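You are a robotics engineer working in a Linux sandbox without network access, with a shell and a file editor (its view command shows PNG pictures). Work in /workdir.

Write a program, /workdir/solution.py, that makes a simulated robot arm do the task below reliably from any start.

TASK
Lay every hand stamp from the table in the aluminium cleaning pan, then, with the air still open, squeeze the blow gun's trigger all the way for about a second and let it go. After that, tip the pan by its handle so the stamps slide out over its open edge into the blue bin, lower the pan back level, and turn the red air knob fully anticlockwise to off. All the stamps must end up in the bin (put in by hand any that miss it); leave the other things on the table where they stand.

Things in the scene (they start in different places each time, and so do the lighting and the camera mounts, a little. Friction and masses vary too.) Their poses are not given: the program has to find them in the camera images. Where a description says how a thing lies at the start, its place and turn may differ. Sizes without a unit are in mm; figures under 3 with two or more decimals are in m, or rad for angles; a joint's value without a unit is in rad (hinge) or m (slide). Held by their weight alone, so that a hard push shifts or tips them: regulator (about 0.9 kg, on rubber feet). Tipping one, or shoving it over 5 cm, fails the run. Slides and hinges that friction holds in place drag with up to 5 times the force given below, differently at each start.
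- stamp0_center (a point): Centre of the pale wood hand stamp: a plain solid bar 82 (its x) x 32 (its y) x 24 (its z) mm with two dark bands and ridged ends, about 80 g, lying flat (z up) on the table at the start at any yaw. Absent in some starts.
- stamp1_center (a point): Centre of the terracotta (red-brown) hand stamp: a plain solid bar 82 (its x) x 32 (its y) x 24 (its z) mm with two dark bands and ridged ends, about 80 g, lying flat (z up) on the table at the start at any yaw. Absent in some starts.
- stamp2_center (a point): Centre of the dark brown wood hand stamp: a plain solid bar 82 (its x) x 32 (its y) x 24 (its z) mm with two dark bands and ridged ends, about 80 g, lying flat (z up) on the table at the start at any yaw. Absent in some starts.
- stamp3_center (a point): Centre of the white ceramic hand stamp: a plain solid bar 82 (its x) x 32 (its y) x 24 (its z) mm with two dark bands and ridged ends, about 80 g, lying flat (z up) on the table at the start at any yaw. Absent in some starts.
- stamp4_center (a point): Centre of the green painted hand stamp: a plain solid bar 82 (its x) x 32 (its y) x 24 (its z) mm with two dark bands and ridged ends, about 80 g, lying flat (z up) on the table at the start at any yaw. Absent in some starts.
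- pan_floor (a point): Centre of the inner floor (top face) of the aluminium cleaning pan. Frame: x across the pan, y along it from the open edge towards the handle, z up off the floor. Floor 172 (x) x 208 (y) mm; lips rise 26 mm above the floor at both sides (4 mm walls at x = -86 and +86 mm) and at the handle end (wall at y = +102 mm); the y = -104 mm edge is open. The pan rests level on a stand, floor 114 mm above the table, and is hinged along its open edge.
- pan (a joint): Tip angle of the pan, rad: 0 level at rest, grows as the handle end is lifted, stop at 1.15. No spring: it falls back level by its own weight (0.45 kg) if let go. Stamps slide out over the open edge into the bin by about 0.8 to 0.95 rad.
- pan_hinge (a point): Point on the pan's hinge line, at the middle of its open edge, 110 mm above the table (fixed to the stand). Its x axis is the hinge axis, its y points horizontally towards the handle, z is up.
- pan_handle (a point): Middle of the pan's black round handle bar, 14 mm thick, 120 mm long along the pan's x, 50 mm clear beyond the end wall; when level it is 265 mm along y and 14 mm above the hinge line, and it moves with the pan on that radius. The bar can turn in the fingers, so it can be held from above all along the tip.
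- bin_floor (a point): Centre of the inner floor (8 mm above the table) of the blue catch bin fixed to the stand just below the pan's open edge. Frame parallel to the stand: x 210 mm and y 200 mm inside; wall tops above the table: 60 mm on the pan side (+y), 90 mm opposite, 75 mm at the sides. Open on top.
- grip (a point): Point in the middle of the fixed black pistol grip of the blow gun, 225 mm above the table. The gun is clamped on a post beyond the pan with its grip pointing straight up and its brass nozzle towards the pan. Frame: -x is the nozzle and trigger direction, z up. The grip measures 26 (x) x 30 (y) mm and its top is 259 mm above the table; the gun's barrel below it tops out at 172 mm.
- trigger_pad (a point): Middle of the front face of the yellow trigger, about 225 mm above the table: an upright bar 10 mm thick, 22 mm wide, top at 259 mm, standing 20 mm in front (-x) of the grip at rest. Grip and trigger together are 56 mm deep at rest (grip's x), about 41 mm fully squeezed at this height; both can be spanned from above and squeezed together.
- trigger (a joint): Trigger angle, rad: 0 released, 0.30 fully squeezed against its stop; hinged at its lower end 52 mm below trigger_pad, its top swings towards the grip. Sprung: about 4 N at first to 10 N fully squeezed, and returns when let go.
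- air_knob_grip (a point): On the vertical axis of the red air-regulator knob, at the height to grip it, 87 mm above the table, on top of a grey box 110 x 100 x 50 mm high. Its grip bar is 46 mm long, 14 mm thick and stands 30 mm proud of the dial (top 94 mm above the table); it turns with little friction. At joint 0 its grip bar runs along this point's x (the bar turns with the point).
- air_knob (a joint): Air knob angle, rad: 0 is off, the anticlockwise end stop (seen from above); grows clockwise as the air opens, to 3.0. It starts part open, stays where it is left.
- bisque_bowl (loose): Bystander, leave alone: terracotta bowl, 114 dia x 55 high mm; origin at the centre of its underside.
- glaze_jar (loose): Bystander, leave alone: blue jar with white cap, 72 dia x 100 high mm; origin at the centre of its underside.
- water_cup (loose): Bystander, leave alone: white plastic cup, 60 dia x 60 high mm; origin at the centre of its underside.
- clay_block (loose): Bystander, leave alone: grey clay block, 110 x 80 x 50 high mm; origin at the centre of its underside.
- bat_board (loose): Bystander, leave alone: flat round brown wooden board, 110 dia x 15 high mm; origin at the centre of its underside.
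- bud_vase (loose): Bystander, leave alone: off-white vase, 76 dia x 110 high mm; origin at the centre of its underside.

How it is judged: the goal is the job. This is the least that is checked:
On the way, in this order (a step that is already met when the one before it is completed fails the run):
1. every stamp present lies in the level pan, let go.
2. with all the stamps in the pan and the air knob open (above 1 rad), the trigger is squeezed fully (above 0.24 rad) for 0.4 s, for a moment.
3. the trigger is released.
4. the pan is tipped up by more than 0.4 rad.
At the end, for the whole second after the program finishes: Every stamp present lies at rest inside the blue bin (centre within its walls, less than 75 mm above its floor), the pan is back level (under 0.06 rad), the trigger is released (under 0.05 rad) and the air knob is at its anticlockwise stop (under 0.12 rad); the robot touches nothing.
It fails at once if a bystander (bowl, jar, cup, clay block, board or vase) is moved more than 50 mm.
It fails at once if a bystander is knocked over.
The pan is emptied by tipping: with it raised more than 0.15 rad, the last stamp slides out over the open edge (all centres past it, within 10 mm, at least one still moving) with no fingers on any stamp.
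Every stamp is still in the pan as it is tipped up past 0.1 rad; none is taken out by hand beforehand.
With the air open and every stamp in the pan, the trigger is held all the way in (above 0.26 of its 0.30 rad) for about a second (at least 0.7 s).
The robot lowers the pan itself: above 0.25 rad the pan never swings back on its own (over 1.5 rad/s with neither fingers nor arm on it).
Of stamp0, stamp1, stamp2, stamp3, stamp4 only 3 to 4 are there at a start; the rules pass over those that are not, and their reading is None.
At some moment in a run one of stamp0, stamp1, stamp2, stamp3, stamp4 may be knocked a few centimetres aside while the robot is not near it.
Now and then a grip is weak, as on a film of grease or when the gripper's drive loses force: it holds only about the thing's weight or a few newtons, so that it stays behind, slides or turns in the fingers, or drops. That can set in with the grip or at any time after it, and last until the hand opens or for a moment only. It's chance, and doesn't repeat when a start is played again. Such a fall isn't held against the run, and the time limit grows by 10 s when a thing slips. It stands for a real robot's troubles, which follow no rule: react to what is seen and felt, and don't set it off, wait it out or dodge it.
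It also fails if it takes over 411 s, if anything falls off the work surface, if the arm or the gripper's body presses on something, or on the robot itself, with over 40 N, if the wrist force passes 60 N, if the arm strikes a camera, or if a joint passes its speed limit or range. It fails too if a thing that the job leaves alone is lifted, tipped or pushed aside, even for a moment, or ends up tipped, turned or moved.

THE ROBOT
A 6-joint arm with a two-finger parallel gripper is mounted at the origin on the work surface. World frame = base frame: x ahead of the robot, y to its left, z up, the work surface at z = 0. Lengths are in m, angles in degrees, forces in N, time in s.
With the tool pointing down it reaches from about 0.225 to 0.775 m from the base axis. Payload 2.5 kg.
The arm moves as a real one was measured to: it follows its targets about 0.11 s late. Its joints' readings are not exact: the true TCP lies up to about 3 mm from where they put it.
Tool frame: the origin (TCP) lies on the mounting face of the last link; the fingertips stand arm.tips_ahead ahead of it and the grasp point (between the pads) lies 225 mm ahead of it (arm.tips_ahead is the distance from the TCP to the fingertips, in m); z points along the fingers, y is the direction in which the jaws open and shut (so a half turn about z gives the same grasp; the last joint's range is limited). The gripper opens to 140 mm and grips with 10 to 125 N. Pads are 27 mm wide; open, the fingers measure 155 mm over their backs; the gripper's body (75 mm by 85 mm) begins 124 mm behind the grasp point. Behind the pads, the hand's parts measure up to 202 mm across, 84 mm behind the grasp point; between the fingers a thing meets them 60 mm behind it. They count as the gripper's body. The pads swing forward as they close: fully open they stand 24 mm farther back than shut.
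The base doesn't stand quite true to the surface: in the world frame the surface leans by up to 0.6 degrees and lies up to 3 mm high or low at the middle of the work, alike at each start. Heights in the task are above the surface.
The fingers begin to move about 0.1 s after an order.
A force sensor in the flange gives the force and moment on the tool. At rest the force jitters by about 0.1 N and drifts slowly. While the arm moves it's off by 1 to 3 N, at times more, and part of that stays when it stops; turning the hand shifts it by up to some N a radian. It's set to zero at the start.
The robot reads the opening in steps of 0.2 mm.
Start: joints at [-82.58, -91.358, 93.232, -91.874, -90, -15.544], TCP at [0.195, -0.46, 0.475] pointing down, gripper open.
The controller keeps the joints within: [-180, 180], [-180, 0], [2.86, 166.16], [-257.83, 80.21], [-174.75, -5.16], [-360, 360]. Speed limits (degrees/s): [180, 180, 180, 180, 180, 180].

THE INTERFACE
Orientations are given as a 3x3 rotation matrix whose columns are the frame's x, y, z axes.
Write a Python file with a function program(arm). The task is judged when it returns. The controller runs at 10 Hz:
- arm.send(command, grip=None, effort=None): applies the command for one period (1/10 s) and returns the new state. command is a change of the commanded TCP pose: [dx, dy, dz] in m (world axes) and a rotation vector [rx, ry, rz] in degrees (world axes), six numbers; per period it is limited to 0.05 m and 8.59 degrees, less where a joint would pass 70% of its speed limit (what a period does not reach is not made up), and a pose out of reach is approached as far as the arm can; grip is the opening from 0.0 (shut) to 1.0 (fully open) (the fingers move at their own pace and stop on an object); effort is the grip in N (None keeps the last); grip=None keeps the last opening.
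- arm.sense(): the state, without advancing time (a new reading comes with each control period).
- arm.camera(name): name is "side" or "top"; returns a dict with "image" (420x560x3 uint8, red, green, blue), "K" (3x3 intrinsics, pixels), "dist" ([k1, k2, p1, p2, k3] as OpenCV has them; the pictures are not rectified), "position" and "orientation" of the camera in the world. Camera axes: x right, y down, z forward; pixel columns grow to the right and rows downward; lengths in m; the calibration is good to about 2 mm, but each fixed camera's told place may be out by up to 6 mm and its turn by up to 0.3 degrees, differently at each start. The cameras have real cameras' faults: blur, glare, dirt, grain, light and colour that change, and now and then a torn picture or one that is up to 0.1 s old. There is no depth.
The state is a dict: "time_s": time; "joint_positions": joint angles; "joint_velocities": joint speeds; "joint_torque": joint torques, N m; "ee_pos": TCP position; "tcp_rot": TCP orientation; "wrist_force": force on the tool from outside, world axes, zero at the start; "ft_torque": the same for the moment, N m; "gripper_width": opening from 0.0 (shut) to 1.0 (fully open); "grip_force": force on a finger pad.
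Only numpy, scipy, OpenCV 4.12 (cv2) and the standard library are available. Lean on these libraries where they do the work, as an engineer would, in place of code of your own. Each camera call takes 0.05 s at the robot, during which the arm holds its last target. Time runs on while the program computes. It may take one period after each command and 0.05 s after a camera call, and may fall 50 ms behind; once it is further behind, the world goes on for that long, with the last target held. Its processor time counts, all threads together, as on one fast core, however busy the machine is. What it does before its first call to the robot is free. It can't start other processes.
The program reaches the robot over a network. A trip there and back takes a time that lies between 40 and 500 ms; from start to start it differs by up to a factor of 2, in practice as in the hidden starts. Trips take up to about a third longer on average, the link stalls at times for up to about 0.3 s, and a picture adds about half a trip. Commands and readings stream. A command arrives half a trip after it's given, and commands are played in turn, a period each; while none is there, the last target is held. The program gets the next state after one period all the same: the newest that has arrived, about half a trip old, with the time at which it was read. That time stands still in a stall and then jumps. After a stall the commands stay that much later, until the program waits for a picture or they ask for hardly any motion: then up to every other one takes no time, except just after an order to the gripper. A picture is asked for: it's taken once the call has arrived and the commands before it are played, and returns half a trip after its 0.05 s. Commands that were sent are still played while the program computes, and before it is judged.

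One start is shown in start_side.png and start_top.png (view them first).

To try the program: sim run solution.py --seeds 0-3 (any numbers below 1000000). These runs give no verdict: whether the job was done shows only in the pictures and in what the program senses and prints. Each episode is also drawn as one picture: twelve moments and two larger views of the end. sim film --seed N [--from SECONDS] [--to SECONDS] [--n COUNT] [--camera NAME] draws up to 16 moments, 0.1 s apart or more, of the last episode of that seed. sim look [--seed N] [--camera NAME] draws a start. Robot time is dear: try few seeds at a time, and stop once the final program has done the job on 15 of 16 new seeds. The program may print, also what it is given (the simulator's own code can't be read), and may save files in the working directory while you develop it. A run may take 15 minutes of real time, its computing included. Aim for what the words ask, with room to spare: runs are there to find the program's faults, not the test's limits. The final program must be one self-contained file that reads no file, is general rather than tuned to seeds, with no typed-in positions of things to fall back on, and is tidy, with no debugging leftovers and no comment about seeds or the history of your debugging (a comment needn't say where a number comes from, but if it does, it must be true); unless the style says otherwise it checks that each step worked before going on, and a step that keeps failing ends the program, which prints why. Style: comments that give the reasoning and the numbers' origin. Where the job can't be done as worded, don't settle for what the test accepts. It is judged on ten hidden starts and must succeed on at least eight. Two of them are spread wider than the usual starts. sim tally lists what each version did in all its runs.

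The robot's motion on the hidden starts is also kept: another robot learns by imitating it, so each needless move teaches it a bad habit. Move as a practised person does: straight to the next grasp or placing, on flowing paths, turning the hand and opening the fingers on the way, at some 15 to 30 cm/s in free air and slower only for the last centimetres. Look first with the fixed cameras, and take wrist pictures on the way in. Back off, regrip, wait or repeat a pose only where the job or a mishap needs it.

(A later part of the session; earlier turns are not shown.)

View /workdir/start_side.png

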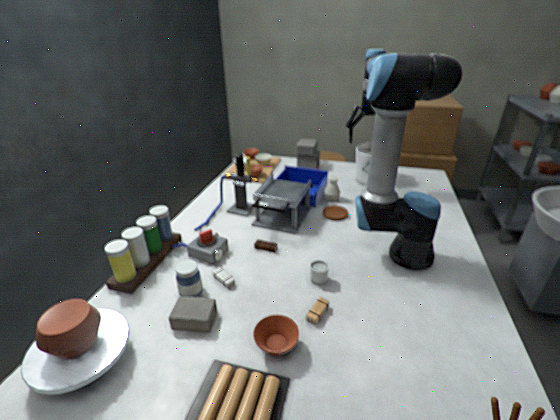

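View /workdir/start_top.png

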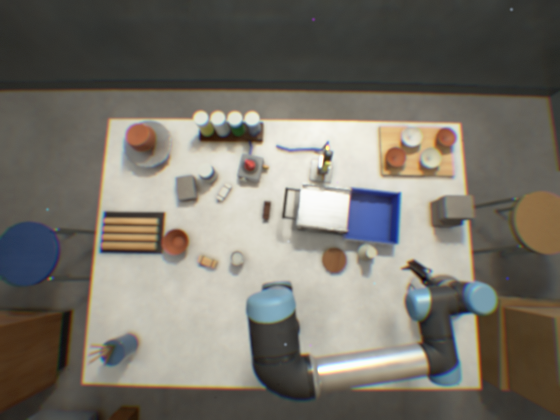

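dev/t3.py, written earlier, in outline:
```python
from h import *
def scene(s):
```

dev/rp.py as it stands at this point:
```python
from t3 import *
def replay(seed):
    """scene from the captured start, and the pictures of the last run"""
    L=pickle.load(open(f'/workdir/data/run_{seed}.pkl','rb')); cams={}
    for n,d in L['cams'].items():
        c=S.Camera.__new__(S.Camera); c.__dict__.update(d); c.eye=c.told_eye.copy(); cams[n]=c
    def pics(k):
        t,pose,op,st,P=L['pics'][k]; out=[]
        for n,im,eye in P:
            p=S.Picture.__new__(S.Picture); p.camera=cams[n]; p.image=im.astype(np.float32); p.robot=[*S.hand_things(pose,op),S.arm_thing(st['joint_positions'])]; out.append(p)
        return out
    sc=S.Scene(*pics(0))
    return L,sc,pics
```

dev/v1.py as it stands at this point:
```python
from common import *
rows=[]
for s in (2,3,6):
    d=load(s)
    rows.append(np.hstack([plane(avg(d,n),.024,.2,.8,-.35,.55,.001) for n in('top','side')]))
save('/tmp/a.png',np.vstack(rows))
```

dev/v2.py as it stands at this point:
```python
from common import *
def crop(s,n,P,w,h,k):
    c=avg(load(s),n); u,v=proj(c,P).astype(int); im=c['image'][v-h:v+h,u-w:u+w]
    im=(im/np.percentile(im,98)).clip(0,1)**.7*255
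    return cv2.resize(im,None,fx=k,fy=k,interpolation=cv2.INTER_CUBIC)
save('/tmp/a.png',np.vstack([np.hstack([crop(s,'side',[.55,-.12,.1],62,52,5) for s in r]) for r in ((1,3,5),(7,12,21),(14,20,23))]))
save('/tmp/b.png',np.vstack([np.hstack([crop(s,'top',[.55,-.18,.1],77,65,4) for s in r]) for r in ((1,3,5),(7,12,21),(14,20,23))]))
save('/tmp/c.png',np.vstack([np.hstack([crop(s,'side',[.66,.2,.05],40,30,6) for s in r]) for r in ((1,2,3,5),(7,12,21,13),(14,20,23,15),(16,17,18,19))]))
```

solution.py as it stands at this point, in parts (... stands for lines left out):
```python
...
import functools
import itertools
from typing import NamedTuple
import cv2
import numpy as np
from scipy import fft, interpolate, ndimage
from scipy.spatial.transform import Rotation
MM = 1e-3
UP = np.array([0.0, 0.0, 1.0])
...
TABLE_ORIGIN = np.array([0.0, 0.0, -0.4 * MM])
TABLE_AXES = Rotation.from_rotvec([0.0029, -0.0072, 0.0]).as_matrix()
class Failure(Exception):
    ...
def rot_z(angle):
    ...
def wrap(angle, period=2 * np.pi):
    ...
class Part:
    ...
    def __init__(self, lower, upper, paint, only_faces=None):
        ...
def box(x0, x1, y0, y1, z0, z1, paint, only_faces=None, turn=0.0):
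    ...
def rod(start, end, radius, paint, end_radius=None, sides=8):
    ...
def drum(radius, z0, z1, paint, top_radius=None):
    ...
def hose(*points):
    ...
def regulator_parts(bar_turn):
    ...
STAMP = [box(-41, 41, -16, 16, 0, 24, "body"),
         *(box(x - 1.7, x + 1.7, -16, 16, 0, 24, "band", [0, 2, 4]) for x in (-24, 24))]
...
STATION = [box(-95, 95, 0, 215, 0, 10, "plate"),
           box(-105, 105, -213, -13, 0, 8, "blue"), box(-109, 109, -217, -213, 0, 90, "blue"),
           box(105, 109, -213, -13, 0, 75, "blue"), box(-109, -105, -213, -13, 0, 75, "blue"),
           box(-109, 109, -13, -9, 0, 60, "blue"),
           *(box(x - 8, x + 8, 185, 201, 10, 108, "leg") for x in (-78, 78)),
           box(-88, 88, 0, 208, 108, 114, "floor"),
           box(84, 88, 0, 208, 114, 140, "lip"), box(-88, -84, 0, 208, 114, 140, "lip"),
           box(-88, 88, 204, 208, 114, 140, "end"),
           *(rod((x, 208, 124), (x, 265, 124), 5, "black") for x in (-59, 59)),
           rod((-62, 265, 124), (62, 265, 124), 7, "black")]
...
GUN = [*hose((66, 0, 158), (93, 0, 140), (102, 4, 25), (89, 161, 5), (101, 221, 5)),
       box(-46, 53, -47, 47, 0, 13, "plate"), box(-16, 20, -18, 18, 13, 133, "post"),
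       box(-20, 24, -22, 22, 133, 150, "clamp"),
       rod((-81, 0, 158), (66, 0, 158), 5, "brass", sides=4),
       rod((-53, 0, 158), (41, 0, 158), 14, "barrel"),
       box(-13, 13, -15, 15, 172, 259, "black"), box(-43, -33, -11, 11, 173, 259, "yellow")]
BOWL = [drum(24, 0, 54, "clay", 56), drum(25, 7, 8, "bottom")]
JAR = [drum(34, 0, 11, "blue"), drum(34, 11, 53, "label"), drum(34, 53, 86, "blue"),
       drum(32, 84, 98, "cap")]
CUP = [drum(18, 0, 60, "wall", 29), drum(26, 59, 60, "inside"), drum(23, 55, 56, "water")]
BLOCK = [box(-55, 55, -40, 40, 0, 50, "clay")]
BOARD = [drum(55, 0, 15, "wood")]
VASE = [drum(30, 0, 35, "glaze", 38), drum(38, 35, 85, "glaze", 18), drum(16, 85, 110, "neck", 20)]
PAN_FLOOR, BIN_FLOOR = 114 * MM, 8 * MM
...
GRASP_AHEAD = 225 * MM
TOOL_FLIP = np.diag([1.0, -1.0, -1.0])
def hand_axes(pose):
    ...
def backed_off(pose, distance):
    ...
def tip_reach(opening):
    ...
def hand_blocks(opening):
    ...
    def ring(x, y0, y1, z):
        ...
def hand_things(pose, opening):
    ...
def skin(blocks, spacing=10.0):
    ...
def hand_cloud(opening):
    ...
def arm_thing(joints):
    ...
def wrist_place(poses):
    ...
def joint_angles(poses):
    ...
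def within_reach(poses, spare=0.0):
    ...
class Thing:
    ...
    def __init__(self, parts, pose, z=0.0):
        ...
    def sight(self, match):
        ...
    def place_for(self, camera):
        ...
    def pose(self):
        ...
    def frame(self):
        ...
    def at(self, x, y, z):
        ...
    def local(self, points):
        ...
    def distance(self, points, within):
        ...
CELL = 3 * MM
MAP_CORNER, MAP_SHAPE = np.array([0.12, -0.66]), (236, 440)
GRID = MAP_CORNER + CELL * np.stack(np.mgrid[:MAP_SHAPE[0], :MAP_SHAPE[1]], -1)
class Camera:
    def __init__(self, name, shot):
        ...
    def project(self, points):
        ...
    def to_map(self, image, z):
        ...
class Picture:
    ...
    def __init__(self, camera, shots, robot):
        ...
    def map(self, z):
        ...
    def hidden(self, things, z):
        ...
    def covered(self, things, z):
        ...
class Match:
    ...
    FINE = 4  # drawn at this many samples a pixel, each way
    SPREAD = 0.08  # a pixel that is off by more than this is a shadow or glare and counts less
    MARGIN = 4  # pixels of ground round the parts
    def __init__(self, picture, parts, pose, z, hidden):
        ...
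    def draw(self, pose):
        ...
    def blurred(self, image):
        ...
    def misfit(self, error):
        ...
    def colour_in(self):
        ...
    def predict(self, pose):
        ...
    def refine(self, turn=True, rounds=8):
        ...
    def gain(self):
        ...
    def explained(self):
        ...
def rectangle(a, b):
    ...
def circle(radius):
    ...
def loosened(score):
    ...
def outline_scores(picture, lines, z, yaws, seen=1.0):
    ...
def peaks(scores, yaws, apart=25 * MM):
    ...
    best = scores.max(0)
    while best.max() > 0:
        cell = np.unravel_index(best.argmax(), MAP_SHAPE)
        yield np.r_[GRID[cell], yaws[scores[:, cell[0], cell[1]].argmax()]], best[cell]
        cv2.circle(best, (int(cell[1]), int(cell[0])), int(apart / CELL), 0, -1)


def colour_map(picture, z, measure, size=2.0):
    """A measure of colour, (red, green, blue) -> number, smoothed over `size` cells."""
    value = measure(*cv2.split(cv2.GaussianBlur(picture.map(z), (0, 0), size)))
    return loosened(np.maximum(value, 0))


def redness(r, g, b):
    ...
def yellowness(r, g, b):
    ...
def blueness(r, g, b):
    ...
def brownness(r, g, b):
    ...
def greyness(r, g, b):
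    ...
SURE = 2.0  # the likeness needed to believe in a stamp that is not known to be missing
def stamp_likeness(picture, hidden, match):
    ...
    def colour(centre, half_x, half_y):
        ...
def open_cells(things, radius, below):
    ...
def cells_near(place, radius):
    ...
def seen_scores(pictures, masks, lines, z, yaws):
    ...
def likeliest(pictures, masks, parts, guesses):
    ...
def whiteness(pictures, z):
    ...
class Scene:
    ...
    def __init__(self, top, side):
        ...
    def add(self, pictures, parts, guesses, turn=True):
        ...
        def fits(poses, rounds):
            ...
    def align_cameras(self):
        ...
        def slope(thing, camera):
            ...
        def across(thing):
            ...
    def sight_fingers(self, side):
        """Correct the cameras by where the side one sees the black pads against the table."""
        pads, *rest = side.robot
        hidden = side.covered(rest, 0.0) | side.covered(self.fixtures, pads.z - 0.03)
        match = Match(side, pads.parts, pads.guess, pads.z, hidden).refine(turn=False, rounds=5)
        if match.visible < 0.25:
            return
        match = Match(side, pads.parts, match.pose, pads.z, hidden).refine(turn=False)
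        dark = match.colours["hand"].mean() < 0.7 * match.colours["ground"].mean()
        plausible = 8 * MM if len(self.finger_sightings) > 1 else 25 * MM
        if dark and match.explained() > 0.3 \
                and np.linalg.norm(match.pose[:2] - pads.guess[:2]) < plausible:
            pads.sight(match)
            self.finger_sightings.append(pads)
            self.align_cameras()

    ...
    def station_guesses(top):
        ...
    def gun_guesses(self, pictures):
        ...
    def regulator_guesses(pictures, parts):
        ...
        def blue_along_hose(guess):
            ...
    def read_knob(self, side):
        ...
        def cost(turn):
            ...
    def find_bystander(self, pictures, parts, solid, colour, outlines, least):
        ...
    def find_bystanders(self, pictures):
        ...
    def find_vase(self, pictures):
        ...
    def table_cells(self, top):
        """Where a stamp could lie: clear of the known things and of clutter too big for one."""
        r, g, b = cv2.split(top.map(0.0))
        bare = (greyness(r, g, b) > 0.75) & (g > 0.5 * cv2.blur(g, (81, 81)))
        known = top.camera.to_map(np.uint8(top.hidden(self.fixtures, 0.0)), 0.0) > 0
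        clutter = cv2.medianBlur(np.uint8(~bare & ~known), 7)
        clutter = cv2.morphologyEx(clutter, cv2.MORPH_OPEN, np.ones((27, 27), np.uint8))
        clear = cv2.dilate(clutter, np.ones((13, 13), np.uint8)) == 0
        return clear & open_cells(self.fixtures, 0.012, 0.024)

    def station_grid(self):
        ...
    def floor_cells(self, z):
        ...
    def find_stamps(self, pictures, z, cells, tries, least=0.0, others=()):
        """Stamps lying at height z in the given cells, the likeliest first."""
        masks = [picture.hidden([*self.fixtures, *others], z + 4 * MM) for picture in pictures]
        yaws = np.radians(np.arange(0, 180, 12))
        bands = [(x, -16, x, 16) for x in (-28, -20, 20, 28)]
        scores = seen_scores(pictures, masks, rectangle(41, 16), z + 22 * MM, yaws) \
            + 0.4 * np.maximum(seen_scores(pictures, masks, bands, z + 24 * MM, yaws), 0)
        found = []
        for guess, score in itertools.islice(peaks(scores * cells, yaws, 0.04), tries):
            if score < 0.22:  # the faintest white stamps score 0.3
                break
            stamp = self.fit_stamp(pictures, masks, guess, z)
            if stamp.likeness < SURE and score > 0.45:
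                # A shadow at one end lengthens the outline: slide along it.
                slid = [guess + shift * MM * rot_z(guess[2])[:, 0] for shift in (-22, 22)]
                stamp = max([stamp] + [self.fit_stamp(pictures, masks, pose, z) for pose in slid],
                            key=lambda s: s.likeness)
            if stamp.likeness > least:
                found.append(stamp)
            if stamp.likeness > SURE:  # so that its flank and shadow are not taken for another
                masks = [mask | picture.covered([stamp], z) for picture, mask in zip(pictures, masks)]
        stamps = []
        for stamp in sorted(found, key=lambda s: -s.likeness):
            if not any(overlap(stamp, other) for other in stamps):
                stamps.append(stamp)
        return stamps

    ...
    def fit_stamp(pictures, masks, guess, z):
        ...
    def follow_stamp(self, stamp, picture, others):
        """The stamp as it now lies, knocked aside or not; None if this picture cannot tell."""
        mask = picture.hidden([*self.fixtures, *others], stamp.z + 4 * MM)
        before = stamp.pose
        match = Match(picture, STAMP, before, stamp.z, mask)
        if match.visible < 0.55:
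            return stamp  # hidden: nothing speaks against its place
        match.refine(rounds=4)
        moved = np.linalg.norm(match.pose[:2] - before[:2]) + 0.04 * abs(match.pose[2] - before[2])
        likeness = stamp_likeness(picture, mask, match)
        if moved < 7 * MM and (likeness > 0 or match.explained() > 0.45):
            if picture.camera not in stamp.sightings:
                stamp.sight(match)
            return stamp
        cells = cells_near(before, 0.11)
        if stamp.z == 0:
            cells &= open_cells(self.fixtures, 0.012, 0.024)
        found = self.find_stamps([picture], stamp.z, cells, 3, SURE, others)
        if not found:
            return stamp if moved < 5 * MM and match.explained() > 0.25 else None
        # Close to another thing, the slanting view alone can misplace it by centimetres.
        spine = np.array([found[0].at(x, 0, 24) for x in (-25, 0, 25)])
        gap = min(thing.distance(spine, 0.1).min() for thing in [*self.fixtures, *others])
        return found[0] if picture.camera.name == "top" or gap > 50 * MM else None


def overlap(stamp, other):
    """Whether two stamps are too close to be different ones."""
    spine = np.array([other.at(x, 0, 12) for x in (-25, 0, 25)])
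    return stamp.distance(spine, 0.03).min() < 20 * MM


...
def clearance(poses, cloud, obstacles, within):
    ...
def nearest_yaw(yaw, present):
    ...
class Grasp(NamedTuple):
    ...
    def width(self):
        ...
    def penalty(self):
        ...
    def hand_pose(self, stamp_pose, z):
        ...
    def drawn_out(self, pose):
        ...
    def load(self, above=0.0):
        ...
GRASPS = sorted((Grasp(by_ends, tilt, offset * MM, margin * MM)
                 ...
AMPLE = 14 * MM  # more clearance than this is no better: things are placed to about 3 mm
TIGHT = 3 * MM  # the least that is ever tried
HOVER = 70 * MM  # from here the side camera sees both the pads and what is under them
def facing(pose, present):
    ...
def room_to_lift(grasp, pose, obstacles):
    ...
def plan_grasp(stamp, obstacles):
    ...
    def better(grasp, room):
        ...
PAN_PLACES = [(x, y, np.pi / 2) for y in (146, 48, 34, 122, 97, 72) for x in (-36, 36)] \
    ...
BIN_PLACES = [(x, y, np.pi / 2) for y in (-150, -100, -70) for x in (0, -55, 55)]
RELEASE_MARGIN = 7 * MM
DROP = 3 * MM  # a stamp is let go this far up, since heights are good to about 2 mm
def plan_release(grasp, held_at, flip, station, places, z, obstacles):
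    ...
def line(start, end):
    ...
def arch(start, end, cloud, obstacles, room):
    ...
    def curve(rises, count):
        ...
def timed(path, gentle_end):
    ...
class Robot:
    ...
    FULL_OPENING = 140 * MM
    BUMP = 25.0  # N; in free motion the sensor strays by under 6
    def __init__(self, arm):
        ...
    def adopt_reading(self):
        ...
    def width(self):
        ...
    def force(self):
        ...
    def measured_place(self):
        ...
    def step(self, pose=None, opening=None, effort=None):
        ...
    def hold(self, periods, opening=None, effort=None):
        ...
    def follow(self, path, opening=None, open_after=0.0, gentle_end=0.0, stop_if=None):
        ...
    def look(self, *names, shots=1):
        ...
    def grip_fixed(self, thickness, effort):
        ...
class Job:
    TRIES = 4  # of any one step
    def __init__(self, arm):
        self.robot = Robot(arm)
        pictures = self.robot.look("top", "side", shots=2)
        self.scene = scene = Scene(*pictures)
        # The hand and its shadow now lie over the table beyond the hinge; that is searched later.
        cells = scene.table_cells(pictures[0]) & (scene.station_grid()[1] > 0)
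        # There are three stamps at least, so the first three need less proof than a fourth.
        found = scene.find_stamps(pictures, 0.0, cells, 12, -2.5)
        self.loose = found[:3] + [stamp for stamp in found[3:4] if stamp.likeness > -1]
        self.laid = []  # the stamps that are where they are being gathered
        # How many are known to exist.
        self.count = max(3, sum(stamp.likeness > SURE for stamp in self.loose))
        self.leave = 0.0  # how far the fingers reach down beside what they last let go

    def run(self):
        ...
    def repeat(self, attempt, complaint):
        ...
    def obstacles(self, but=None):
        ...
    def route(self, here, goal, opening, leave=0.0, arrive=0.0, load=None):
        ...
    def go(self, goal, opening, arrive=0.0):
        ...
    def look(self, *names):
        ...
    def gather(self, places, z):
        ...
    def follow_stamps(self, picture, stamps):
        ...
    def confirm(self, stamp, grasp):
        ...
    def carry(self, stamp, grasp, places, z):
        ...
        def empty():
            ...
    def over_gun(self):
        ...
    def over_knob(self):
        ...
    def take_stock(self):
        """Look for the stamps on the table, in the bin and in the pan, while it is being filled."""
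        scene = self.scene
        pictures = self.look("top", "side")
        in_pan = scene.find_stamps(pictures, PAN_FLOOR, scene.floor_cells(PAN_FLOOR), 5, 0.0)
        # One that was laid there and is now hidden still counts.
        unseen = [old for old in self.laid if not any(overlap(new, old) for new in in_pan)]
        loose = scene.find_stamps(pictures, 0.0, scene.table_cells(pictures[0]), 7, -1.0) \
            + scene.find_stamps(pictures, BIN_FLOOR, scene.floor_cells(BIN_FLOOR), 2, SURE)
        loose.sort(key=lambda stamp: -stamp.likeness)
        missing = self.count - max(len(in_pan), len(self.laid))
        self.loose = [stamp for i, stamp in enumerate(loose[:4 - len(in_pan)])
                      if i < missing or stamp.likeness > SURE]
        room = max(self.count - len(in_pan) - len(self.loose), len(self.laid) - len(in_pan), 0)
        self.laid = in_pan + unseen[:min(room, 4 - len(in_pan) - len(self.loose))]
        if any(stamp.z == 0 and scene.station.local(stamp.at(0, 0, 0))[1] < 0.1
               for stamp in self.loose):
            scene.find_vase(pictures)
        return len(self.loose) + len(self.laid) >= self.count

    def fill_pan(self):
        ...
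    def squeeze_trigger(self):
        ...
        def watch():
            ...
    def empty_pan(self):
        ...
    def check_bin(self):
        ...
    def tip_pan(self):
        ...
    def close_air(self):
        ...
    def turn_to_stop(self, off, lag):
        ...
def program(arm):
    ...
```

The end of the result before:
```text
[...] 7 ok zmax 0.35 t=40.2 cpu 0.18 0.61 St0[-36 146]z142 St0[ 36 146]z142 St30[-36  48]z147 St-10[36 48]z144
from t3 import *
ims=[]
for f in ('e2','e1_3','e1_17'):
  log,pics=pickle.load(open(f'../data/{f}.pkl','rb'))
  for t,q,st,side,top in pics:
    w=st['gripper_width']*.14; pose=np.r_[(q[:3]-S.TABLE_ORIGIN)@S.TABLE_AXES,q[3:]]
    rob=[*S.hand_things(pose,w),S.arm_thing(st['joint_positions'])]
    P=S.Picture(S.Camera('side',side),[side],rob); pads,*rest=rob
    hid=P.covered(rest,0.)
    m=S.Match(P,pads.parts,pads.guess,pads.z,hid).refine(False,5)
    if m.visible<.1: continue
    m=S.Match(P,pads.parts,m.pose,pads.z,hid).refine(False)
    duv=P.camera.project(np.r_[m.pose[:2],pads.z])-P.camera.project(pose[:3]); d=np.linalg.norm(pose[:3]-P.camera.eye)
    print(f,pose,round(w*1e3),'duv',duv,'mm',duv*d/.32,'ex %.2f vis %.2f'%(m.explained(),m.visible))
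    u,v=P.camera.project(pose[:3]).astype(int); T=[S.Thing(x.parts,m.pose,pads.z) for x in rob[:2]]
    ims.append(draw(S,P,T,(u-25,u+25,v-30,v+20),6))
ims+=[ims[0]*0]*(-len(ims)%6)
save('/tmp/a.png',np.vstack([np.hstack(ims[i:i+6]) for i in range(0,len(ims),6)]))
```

```bash
cd /workdir/dev; cat > t18.py <<'E'
from t3 import *
ims=[]
for s in (2,18,47):
    P,sc=scene(s); f=S.Scene.fit_stamp; print(s)
    def g(*a):
        r=f(*a); print('   ',a[2],r.pose,round(r.likeness,1),len(r.sightings)); return r
    sc.fit_stamp=g
    st=sc.find_stamps(P,0.,sc.table_cells(P[0])&(sc.station_grid()[1]>0),12,-2.5)
    ims.append(np.hstack([draw(S,P[0],sc.fixtures+st,(160,360,130,280),3),draw(S,P[1],sc.fixtures+st,(140,440,155,380),2)]))
save('/tmp/a.png',np.vstack(ims))
E
python3 t18.py; cat > t19.py <<'E'
from rp import *
ims=[]
for seed in sys.argv[1:]:
  L,sc,pics=replay(seed)
  for k in range(1,len(L['pics'])):
    for P in pics(k):
        if P.camera.name!='side' or L['pics'][k][1][2]>.25: continue
        pads,*rest=P.robot; hid=P.covered(rest,0.)|P.covered(sc.fixtures,pads.z-.03)
        m=S.Match(P,pads.parts,pads.guess,pads.z,hid).refine(False,5)
        if m.visible>.1: m=S.Match(P,pads.parts,m.pose,pads.z,hid).refine(False)
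        u,v=P.camera.project(np.r_[pads.guess[:2],pads.z]).astype(int); T=[S.Thing(x.parts,m.pose,pads.z) for x in P.robot[:2]]
        im=draw(S,P,T,(u-25,u+25,v-25,v+25),5); cv2.putText(im,f'{seed} {((m.pose-pads.guess)[:2]*1e3).round(1)} e{m.explained():.2f} v{m.visible:.2f}',(0,240),0,.45,(255,0,0),1); ims.append(im)
ims+=[ims[0]*0]*(-len(ims)%7)
save('/tmp/b.png',np.vstack([np.hstack(ims[i:i+7]) for i in range(0,len(ims),7)]))
E
python3 t19.py 6 1
```

View /tmp/a.png

View /tmp/b.png

```text
2
    [0.39  0.312 2.094] [0.389 0.312 2.071] 10.9 2
    [0.549 0.285 0.838] [0.548 0.282 0.871] 14.8 2
    [0.513 0.093 1.047] [0.514 0.091 1.101] 16.1 2
    [0.732 0.534 2.304] [0.733 0.536 2.269] -8.8 2
    [0.666 0.333 1.885] [0.67  0.337 1.679] -5.3 2
    [0.711 0.573 1.885] [0.713 0.572 1.878] -9.6 2
    [0.264 0.435 1.676] [0.271 0.429 1.616] -7.4 1
    [0.705 0.612 1.676] [0.705 0.609 1.542] -11.6 2
    [ 0.528 -0.012  0.   ] [ 0.53  -0.014 -0.159] -7.9 2
    [0.258 0.213 1.466] [0.265 0.21  1.295] -1.3 1
    [0.744 0.594 1.885] [0.738 0.596 1.839] -12.8 2
    [ 0.567 -0.015  0.   ] [ 0.556 -0.013 -0.096] -7.4 2
18
    [0.438 0.279 0.   ] [0.439 0.279 0.023] 16.5 2
    [0.588 0.252 0.209] [0.589 0.252 0.261] 17.6 2
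    [0.657 0.528 1.676] [0.657 0.528 1.676] -inf 0
    [ 0.51  -0.027  0.   ] [ 0.515 -0.028 -0.104] -9.8 2
    [ 0.78  -0.099  1.676] [ 0.78  -0.099  1.676] -inf 0
    [0.606 0.216 0.209] [0.605 0.225 0.084] -11.2 1
    [0.309 0.237 0.   ] [0.31  0.237 0.008] -2.6 1
    [0.801 0.165 1.466] [0.796 0.161 1.515] -10.3 2
    [0.348 0.54  0.   ] [ 0.346  0.542 -0.011] -8.7 2
    [0.423 0.438 1.676] [0.415 0.436 1.558] -8.0 2
    [0.606 0.018 1.885] [0.606 0.017 1.865] -5.6 2
    [0.288 0.621 1.466] [0.286 0.616 1.564] -8.0 2
47
    [0.315 0.336 1.466] [0.313 0.338 1.46 ] 6.0 2
    [0.519 0.444 1.885] [0.517 0.444 1.852] 11.6 2
    [0.57  0.495 1.885] [0.573 0.495 1.891] -1.9 2
    [0.577 0.474 1.885] [0.58  0.484 1.949] -0.4 2
    [0.563 0.516 1.885] [0.57  0.51  1.834] -7.7 2
    [0.54  0.015 1.676] [0.541 0.016 1.815] -2.9 2
    [ 0.542 -0.007  1.676] [0.543 0.007 1.851] -3.4 2
    [0.538 0.037 1.676] [0.541 0.029 1.651] -4.6 2
    [ 0.726 -0.123  1.676] [ 0.726 -0.123  1.676] -inf 0
    [ 0.728 -0.145  1.676] [ 0.728 -0.145  1.676] -inf 0
    [ 0.724 -0.101  1.676] [ 0.724 -0.101  1.676] -inf 0
    [0.543 0.279 2.513] [0.541 0.281 2.606] 13.2 2
    [ 0.738 -0.189  1.676] [ 0.738 -0.189  1.676] -inf 0
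    [0.714 0.552 2.094] [0.712 0.557 2.02 ] -11.8 1
    [0.771 0.519 2.723] [0.771 0.52  2.794] -10.8 2
    [ 0.474 -0.108  0.   ] [ 0.473 -0.107 -0.108] -8.8 1
    [0.801 0.312 1.676] [0.801 0.312 1.718] -15.3 2
    [0.801 0.177 1.466] [0.796 0.18  1.259] -10.5 2
```

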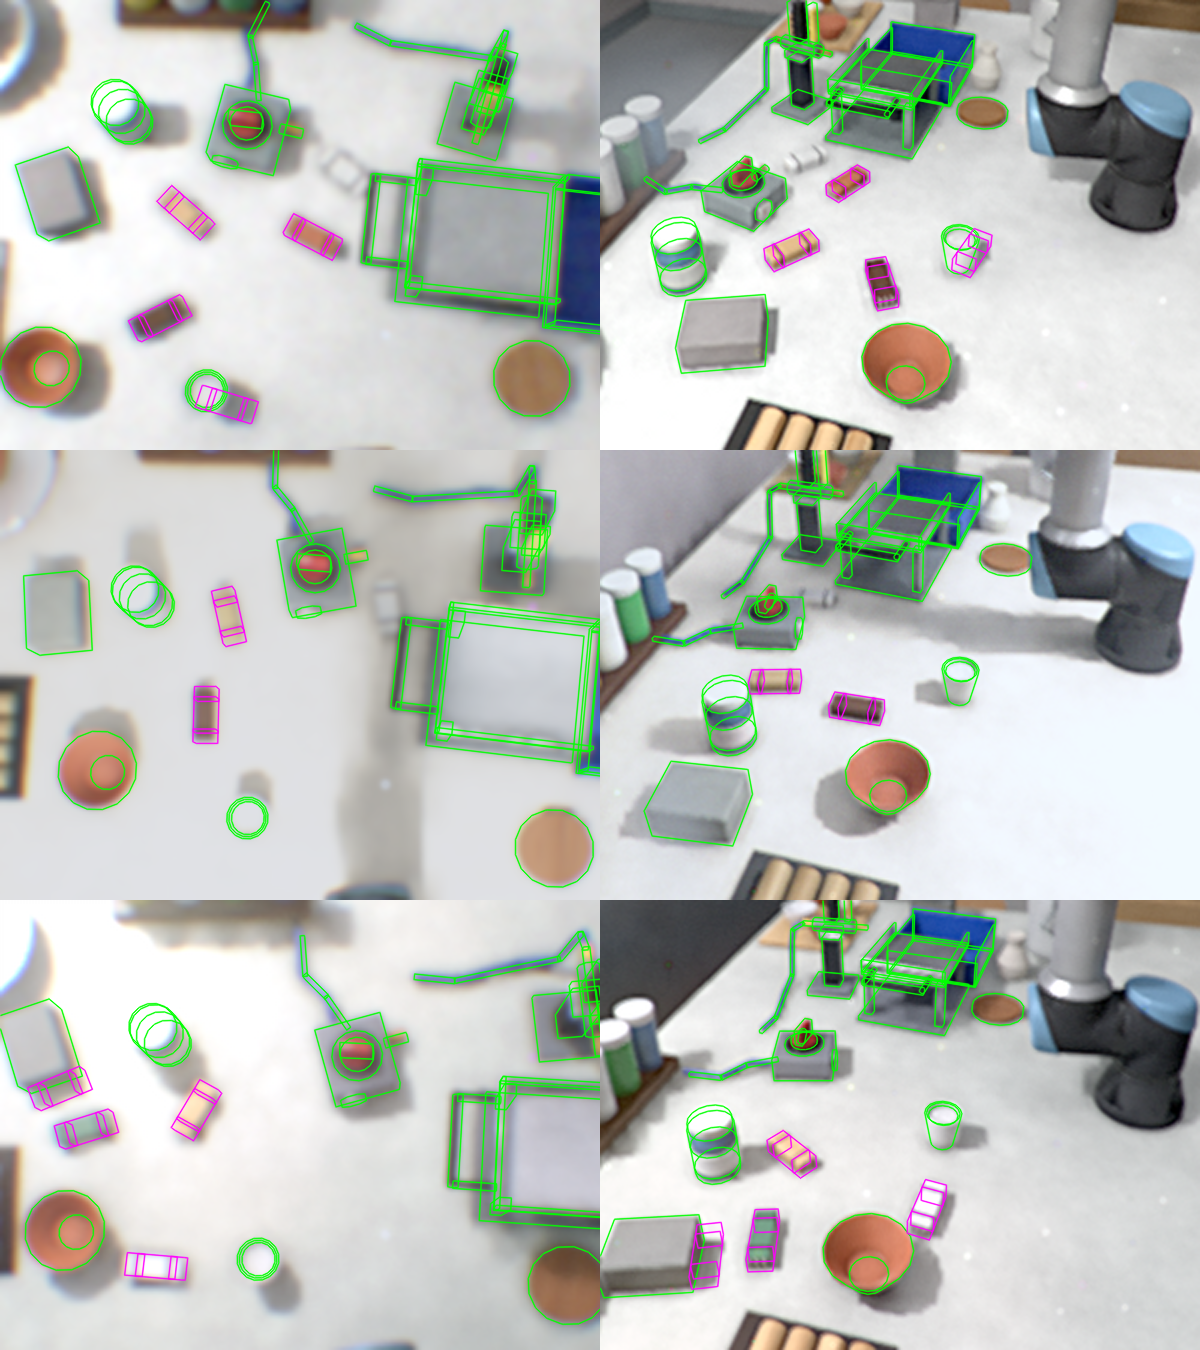

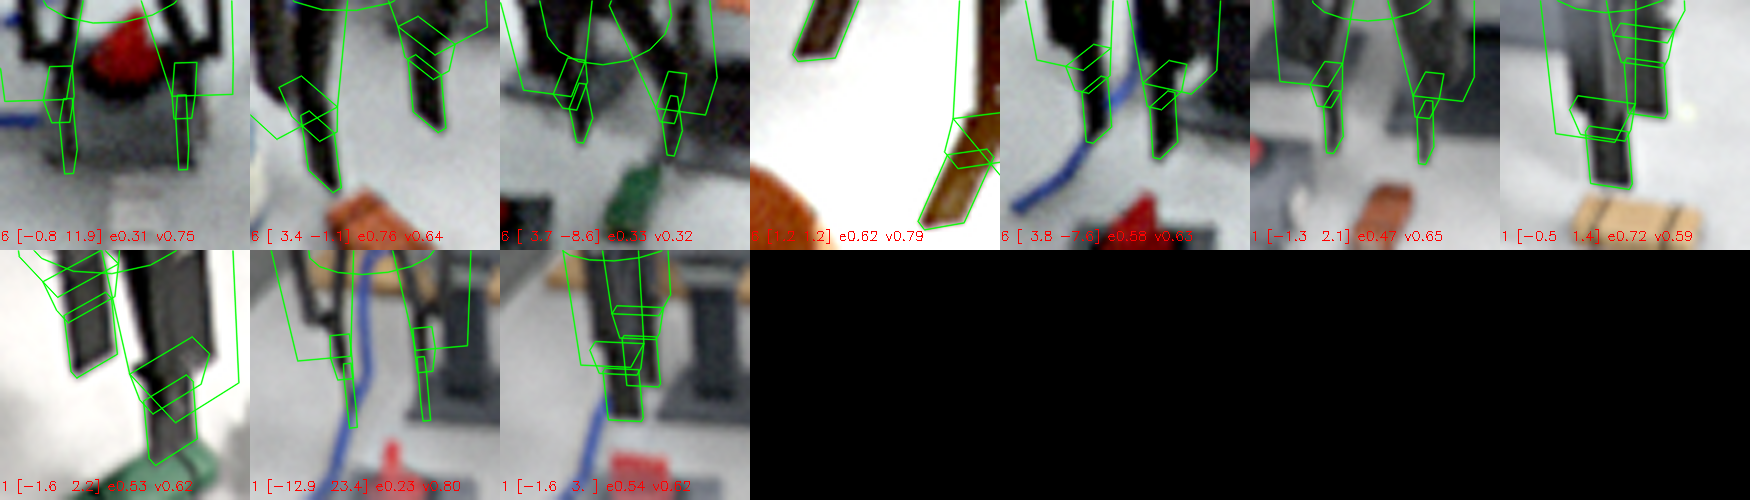

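```bash
cd /workdir/dev; cat > t20.py <<'E'
from t3 import *
import itertools
A=pickle.load(open('cands.pkl','rb'))
def old(pictures, masks, lines, z, yaws,masked=False,pw=3):
    size = int(np.abs(lines).max() /3 * 1.5)
    V=[p.camera.to_map(np.float32(~m), z) for p,m in zip(pictures,masks)]
    views = [cv2.blur(v,(size,size))**pw for v in V]
    total = sum(view * S.outline_scores(p, lines, z, yaws,v if masked else 1.) for p, view,v in zip(pictures, views,V))
    return total / np.maximum(sum(views), 0.5 + 0.35 * len(views))
def job(s):
    P,sc=scene(s); T=[]
    for a in A:
        if a[0]==s and a[1] and all(np.linalg.norm(a[3][:2]-t)>.02 for t in T): T.append(a[3][:2])
    masks=[p.hidden(sc.fixtures,.004) for p in P]; yaws=np.radians(np.arange(0,180,12)); bands = [(x, -16, x, 16) for x in (-28, -20, 20, 28)]
    c=sc.table_cells(P[0])&(sc.station_grid()[1]>0)&S.cells_near(np.zeros(2),.8); out=[]
    for f in (old,S.seen_scores):
      for wb in (.4,.8):
        sco=f(P,masks,S.rectangle(41,16),.022,yaws)+wb*np.maximum(f(P,masks,bands,.024,yaws),0)
        for cells in (c,c&S.open_cells(sc.fixtures,.03,.1)):
            pk=list(itertools.islice(S.peaks(sco*cells,yaws,.04),30))
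            r=[next(((i,v) for i,(g,v) in enumerate(pk) if np.linalg.norm(g[:2]-t)<.025),(99,0)) for t in T]
            out.append((max(x[0] for x in r),min(x[1] for x in r)))
    return out,len(sc.fixtures)
R=Pool(4).map(job,range(60)); print(''.join(str(r[1]) for r in R)); R=np.array([r[0] for r in R])
for j in range(R.shape[1]): print(j,[(int(i),int(R[i,j,0])) for i in np.argsort(-R[:,j,0])[:8]],np.sort(R[:,j,1])[:6])
E
python3 t20.py
```

```text
888888888888888888888888888888888888888888888888888888888888
0 [(32, 7), (18, 6), (13, 4), (2, 4), (54, 4), (56, 4), (37, 4), (14, 4)] [0.287 0.311 0.333 0.364 0.368 0.375]
1 [(32, 7), (18, 6), (13, 4), (2, 4), (37, 4), (56, 4), (14, 3), (6, 3)] [0.287 0.311 0.333 0.364 0.368 0.375]
2 [(54, 24), (27, 22), (19, 15), (7, 10), (50, 7), (9, 7), (5, 4), (28, 4)] [0.323 0.346 0.364 0.405 0.443 0.449]
3 [(54, 24), (27, 20), (19, 14), (7, 7), (9, 7), (5, 4), (35, 4), (28, 4)] [0.323 0.346 0.364 0.405 0.443 0.449]
4 [(2, 9), (18, 8), (36, 8), (32, 8), (56, 8), (54, 7), (13, 7), (19, 6)] [0.306 0.311 0.325 0.364 0.375 0.376]
5 [(32, 8), (36, 7), (2, 6), (18, 6), (54, 6), (37, 5), (13, 5), (56, 5)] [0.306 0.311 0.325 0.364 0.375 0.376]
6 [(19, 99), (27, 29), (54, 22), (50, 10), (7, 9), (34, 9), (39, 8), (9, 7)] [0.    0.326 0.344 0.418 0.428 0.442]
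7 [(54, 19), (27, 18), (19, 10), (7, 8), (50, 7), (9, 7), (39, 6), (34, 6)] [0.326 0.351 0.373 0.418 0.428 0.442]
```

```bash
cd /workdir; python3 - <<'E'
s=open('solution.py').read()
def rep(a,b):
    global s
    assert s.count(a)==1,(s.count(a),a)
    s=s.replace(a,b)
rep('''        """Where a stamp could lie: clear of the known things and of clutter too big for one."""''','''        """Where a stamp could lie: in reach, off the known things and clutter too big for one."""''')
rep("return clear & open_cells(self.fixtures, 0.012, 0.024)","return clear & open_cells(self.fixtures, 0.012, 0.024) & cells_near(np.zeros(2), 0.8)")
rep('''        # The hand and its shadow now lie over the table beyond the hinge; that is searched later.
        cells = scene.table_cells(pictures[0]) & (scene.station_grid()[1] > 0)
''','''        # Beyond the hinge, where the hand and its shadow now are, and close up to other things,
        # a stamp is unlikely and false ones are common; those places are searched later.
        cells = scene.table_cells(pictures[0]) & (scene.station_grid()[1] > 0) \\
            & open_cells(scene.fixtures, 0.03, 0.1)
''')
rep("cells, 12, -2.5)","cells, 14, -2.5)")
rep("scene.table_cells(pictures[0]), 7, -1.0)","scene.table_cells(pictures[0]), 9, -1.0)")
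rep("            if stamp.likeness > least:\n","            if stamp.likeness > least and gap(stamp, self.fixtures) > -5 * MM:\n")
rep('''        spine = np.array([found[0].at(x, 0, 24) for x in (-25, 0, 25)])
        gap = min(thing.distance(spine, 0.1).min() for thing in [*self.fixtures, *others])
        return found[0] if picture.camera.name == "top" or gap > 50 * MM else None
''','''        stands_free = gap(found[0], [*self.fixtures, *others]) > 35 * MM
        return found[0] if stands_free or picture.camera.name == "top" else None
''')
rep('''def overlap(stamp, other):''','''def gap(stamp, things):
    """From the stamp's sides to the nearest of the things; negative if it reaches into one."""
    origin, axes = stamp.frame
    sides = np.array([(x, y, 12) for x in range(-40, 41, 16) for y in (-16, 16)]) * MM
    return min(thing.distance(sides @ axes.T + origin, 0.1).min() for thing in things)


def overlap(stamp, other):''')
rep("side.covered(self.fixtures, pads.z - 0.03)","side.covered(self.fixtures, 0.0)")
rep("match.explained() > 0.3 \\","match.explained() > 0.45 \\")
rep("if match.visible < 0.25:","if match.visible < 0.35:")
open('solution.py','w').write(s)
E
cd dev; sed -i 's/&(sc.station_grid()\[1\]>0),12/\&(sc.station_grid()[1]>0)\&S.open_cells(sc.fixtures,.03,.1),14/' t3.py; python3 t3.py 0 60 | sed 's/dis.*\] L/L/; s/\] .*//; s/ [0-9./]*s L//' | paste - - - -;  python3 t10.py 0 60 | cut -c1-24 | paste - - - - - -
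```

```text
0 [13.2 11.7 10.8	1 [17.7 14.8 11.4	2 [16.1 14.8 10.9  7.4	3 [15.6 12.9  0.4
4 [12.3 11.9  8.1	5 [15.1 14.6 13.3	6 [14.1 10.3 10.   1.4	7 [14.9  9.7  9.   4.2
8 [18.4 17.9 15. 	9 [15.7 12.5 12.2 -1.8 -2.1	10 [14.4  9.2  8.4	11 [15.7 14.  13.5
12 [14.1  8.5  1. 	13 [15.6 15.4 12.9  7. 	14 [15.1 14.4 14.2  5.5	15 [16.3 11.6  5.8
16 [15.2  6.9  4.4	17 [18.1 14.2 13.9  5.1	18 [17.6 16.5	19 [16.9 10.4 10.1
20 [14.3 14.1 13.8  4.6	21 [15.2 11.8 11.2  6.3	22 [16.1 14.1 14.1 -2.1	23 [13.8 12.9  6.8
24 [15.9 15.3 10.7	25 [15.1 14.1 12.   9.8	26 [16.9 14.9 13.3	27 [12.2 11.2  6.8
28 [15.6 15.  12.8  7.4 -1.9	29 [14.6 14.3 12.8	30 [14.9 14.8 14.8  6. 	31 [17.  15.  10.3
32 [14.8 14.5 13.8  6.9 -1.2	33 [16.7 16.6 12.4  7.3	34 [14.1  8.   7.8  3.3	35 [17.7 12.7 12.2  9.9
36 [13.7 12.1 11.8  3.8 -2.5	37 [13.4 13.2 12.   7.4	38 [14.  10.4  9.4  3.1	39 [14.8 12.6 12.1  8.4
40 [13.9 13.3  7.4	41 [14.  13.5  9.3	42 [11.9  9.9  9.2  3.8	43 [16.6 15.9 13.9  6.1
44 [14.3 13.2  8.6  6.4	45 [15.8 11.7  6.9	46 [15.3 14.6 11.6	47 [13.2 11.6  6. 
48 [15.8 13.3 10.9  9.9	49 [16.3 15.6  3.8	50 [17.1 16.1 12.9  1.8	51 [15.9 12.1  9.8
52 [14.3 14.3 13.5  6.4	53 [12.7 11.5 11.1  9. 	54 [15.9 12.8 12.2  3.5	55 [15.7 11.9  2.7
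56 [16.8 14.6 10.1  3.8	57 [15.8 10.5  7.9	58 [17.4 16.  13.   7.1	59 [12.7 11.8  9.1  4.2 -2.1
[-0.31  0.07 -0.22  0.03  0.03 -0.15  0.28 -0.12 -0.12 -0.26 -0.08  0.05 -0.24  0.26 -0.26  0.28  0.18  0.09  0.2   0.01 -0.12  0.17 -0.29 -0.07 -0.03  0.31 -0.06 -0.18  0.28  0.13  0.16  0.38  0.06 -0.28  0.17 -0.2	 -0.02  0.18 -0.26  0.15 -0.24  0.31  0.33  0.31 -0.02  0.28  0.03  0.24 -0.25  0.12 -0.01  0.24  0.03 -0.14  0.17  0.11  0.1   0.03 -0.12  0.17	 0.6 1.5 1.2 1.4 1.2 1.8]	
0 ok zmax 0.24 t=34.5 cp	1 ok zmax 0.23 t=36.3 cp	2 ok zmax 0.24 t=39.8 cp	3 ok zmax 0.23 t=33.8 cp	4 ok zmax 0.24 t=34.1 cp	5 ok zmax 0.24 t=35.5 cp
6 ok zmax 0.24 t=42.4 cp	7 ok zmax 0.35 t=40.2 cp	8 ok zmax 0.24 t=34.1 cp	9 ok zmax 0.23 t=33.4 cp	10 ok zmax 0.24 t=36.0 c	11 ok zmax 0.23 t=35.2 c
12 ok zmax 0.23 t=34.0 c	13 ok zmax 0.24 t=40.6 c	14 ok zmax 0.23 t=45.9 c	15 ok zmax 0.23 t=34.5 c	16 ok zmax 0.23 t=33.9 c	17 ok zmax 0.25 t=42.6 c
18 ok zmax 0.24 t=28.1 c	19 ok zmax 0.23 t=33.9 c	20 ok zmax 0.25 t=40.0 c	21 ok zmax 0.23 t=42.5 c	22 ok zmax 0.23 t=36.0 c	23 ok zmax 0.23 t=36.3 c
24 ok zmax 0.24 t=34.7 c	25 ok zmax 0.24 t=39.8 c	26 ok zmax 0.23 t=34.8 c	27 ok zmax 0.23 t=33.8 c	28 ok zmax 0.23 t=42.5 c	29 ok zmax 0.25 t=34.5 c
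30 ok zmax 0.23 t=40.5 c	31 ok zmax 0.23 t=37.6 c	32 ok zmax 0.24 t=42.7 c	33 ok zmax 0.24 t=41.0 c	34 ok zmax 0.25 t=41.0 c	35 ok zmax 0.24 t=42.2 c
36 ok zmax 0.25 t=42.2 c	37 ok zmax 0.23 t=43.7 c	38 ok zmax 0.23 t=42.0 c	39 ok zmax 0.27 t=42.6 c	40 ok zmax 0.25 t=33.0 c	41 ok zmax 0.23 t=33.3 c
42 ok zmax 0.24 t=42.4 c	43 ok zmax 0.23 t=42.6 c	44 ok zmax 0.23 t=42.8 c	45 ok zmax 0.23 t=33.5 c	46 ok zmax 0.25 t=33.7 c	47 ok zmax 0.24 t=37.6 c
48 ok zmax 0.24 t=39.9 c	49 ok zmax 0.23 t=34.3 c	50 ok zmax 0.23 t=43.5 c	51 ok zmax 0.24 t=34.2 c	52 ok zmax 0.22 t=45.3 c	53 ok zmax 0.23 t=42.2 c
54 ok zmax 0.33 t=39.9 c	55 ok zmax 0.23 t=36.4 c	56 ok zmax 0.25 t=42.0 c	57 ok zmax 0.23 t=37.9 c	58 ok zmax 0.23 t=42.9 c	59 ok zmax 0.23 t=40.4 c
```

```bash
cd /workdir; python3 - <<'E'
s=open('solution.py').read()
def rep(a,b):
    global s
    assert s.count(a)==1,(s.count(a),a)
    s=s.replace(a,b)
a=s.index("def peaks"); b=s.index("def colour_map")
s=s[:a]+'''def peaks(scores, yaws, apart=25 * MM, turn=np.pi):
    """Yield (pose, score) from the best down; any two differ by `apart` or by `turn`."""
    scores = np.array(scores, np.float32)
    while scores.max() > 0:
        best, row, column = (int(i) for i in np.unravel_index(scores.argmax(), scores.shape))
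        yield np.r_[GRID[row, column], yaws[best]], scores[best, row, column]
        for layer, yaw in zip(scores, yaws):
            if abs(wrap(yaw - yaws[best], np.pi)) < turn:
                cv2.circle(layer, (column, row), int(apart / CELL), 0, -1)


'''+s[b:]
rep('''        for guess, score in itertools.islice(peaks(scores * cells, yaws, 0.04), tries):
            if score < 0.22:  # the faintest white stamps score 0.3
                break
''','''        for guess, score in peaks(scores * cells, yaws, 0.04, 0.7):
            if score < 0.22 or tries == 0:  # the faintest white stamps score 0.3
                break
            if any(sure.likeness > SURE and overlap(Thing(STAMP, guess, z), sure) for sure in found):
                continue
            tries -= 1
''')
rep("cells, 14, -2.5)","cells, 18, -2.5)")
open('solution.py','w').write(s)
E
cd dev; sed -i 's/,14,-2.5/,18,-2.5/' t3.py; python3 t3.py 0 60 | head -60| sed 's/dis.*\] L/L/; s/\] .*//; s/ [0-9.]*\/\([0-9.]*\)\/[0-9.]*s L/ \1s/' | paste - - - -
```

```text
0 1.5s [13.2 11.7 10.8	1 1.6s [17.7 14.8 11.4	2 1.7s [16.1 14.8 10.9  7.4	3 1.4s [15.6 12.9  0.4
4 1.4s [12.3 11.9  8.1	5 2.1s [15.1 14.6 13.3	6 1.0s [14.1 10.3 10.   1.4	7 1.3s [14.9  9.7  9.   4.2
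8 1.2s [18.4 17.9 15. 	9 1.7s [15.7 12.5 12.2 -1.8 -2.1	10 1.4s [14.4  9.2  8.4	11 1.8s [15.7 14.  13.5
12 1.9s [14.1  8.5  1. 	13 1.7s [15.6 15.4 12.9  7. 	14 1.4s [15.1 14.4 14.2  5.5	15 1.1s [16.3 11.6  5.8
16 1.4s [15.2  6.9  4.4	17 1.5s [18.1 14.2 13.9  5.1	18 1.6s [17.6 16.5  9.2	19 1.3s [16.9 10.4 10.1 -1.7
20 1.3s [14.3 14.1 13.8  4.6	21 1.5s [15.2 11.8 11.2  6.3	22 1.5s [16.1 14.1 14.1 -2.1	23 1.1s [13.8 12.9  6.8
24 1.4s [15.9 15.3 10.7	25 1.3s [15.1 14.1 12.   9.8	26 1.2s [16.9 14.9 13.3	27 1.6s [12.2 11.2  6.8
28 1.3s [15.6 15.  12.8  7.4 -1.9	29 1.6s [14.6 14.3 12.8	30 1.0s [14.9 14.8 14.8  6.  -1.8	31 1.0s [17.  15.  10.3
32 2.2s [14.8 14.5 13.8  6.9 -1.2	33 1.1s [16.7 16.6 12.4  7.3	34 1.5s [14.1  8.   7.8  3.3	35 1.4s [17.7 12.7 12.2  9.9
36 1.6s [13.7 12.1 11.8  3.8 -2. 	37 1.2s [13.4 13.2 12.   7.4	38 1.4s [14.  10.4  9.4  3.1	39 1.5s [14.8 12.6 12.1  8.4
40 1.7s [13.9 13.3  7.4	41 1.5s [14.  13.5  9.3	42 1.1s [11.9  9.9  9.2  3.8	43 1.3s [16.6 15.9 13.9  6.1
44 1.4s [14.3 13.2  8.6  6.4	45 1.3s [15.8 11.7  6.9	46 1.8s [15.3 14.6 11.6	47 1.5s [13.2 11.6  6. 
48 1.6s [15.8 13.3 10.9  9.9	49 1.4s [16.3 15.6  3.8	50 1.9s [17.1 16.1 12.9  1.8	51 1.4s [15.9 12.1  9.8
52 1.7s [14.3 14.3 13.5  6.4	53 1.4s [12.7 11.5 11.1  9. 	54 1.4s [15.9 12.8 12.2  3.5	55 1.5s [15.7 11.9  2.7
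56 1.7s [16.8 14.6 10.1  3.8	57 1.3s [15.8 10.5  7.9	58 1.8s [17.4 16.  13.   7.1	59 1.5s [12.7 11.8  9.1  4.2 -2.1
```

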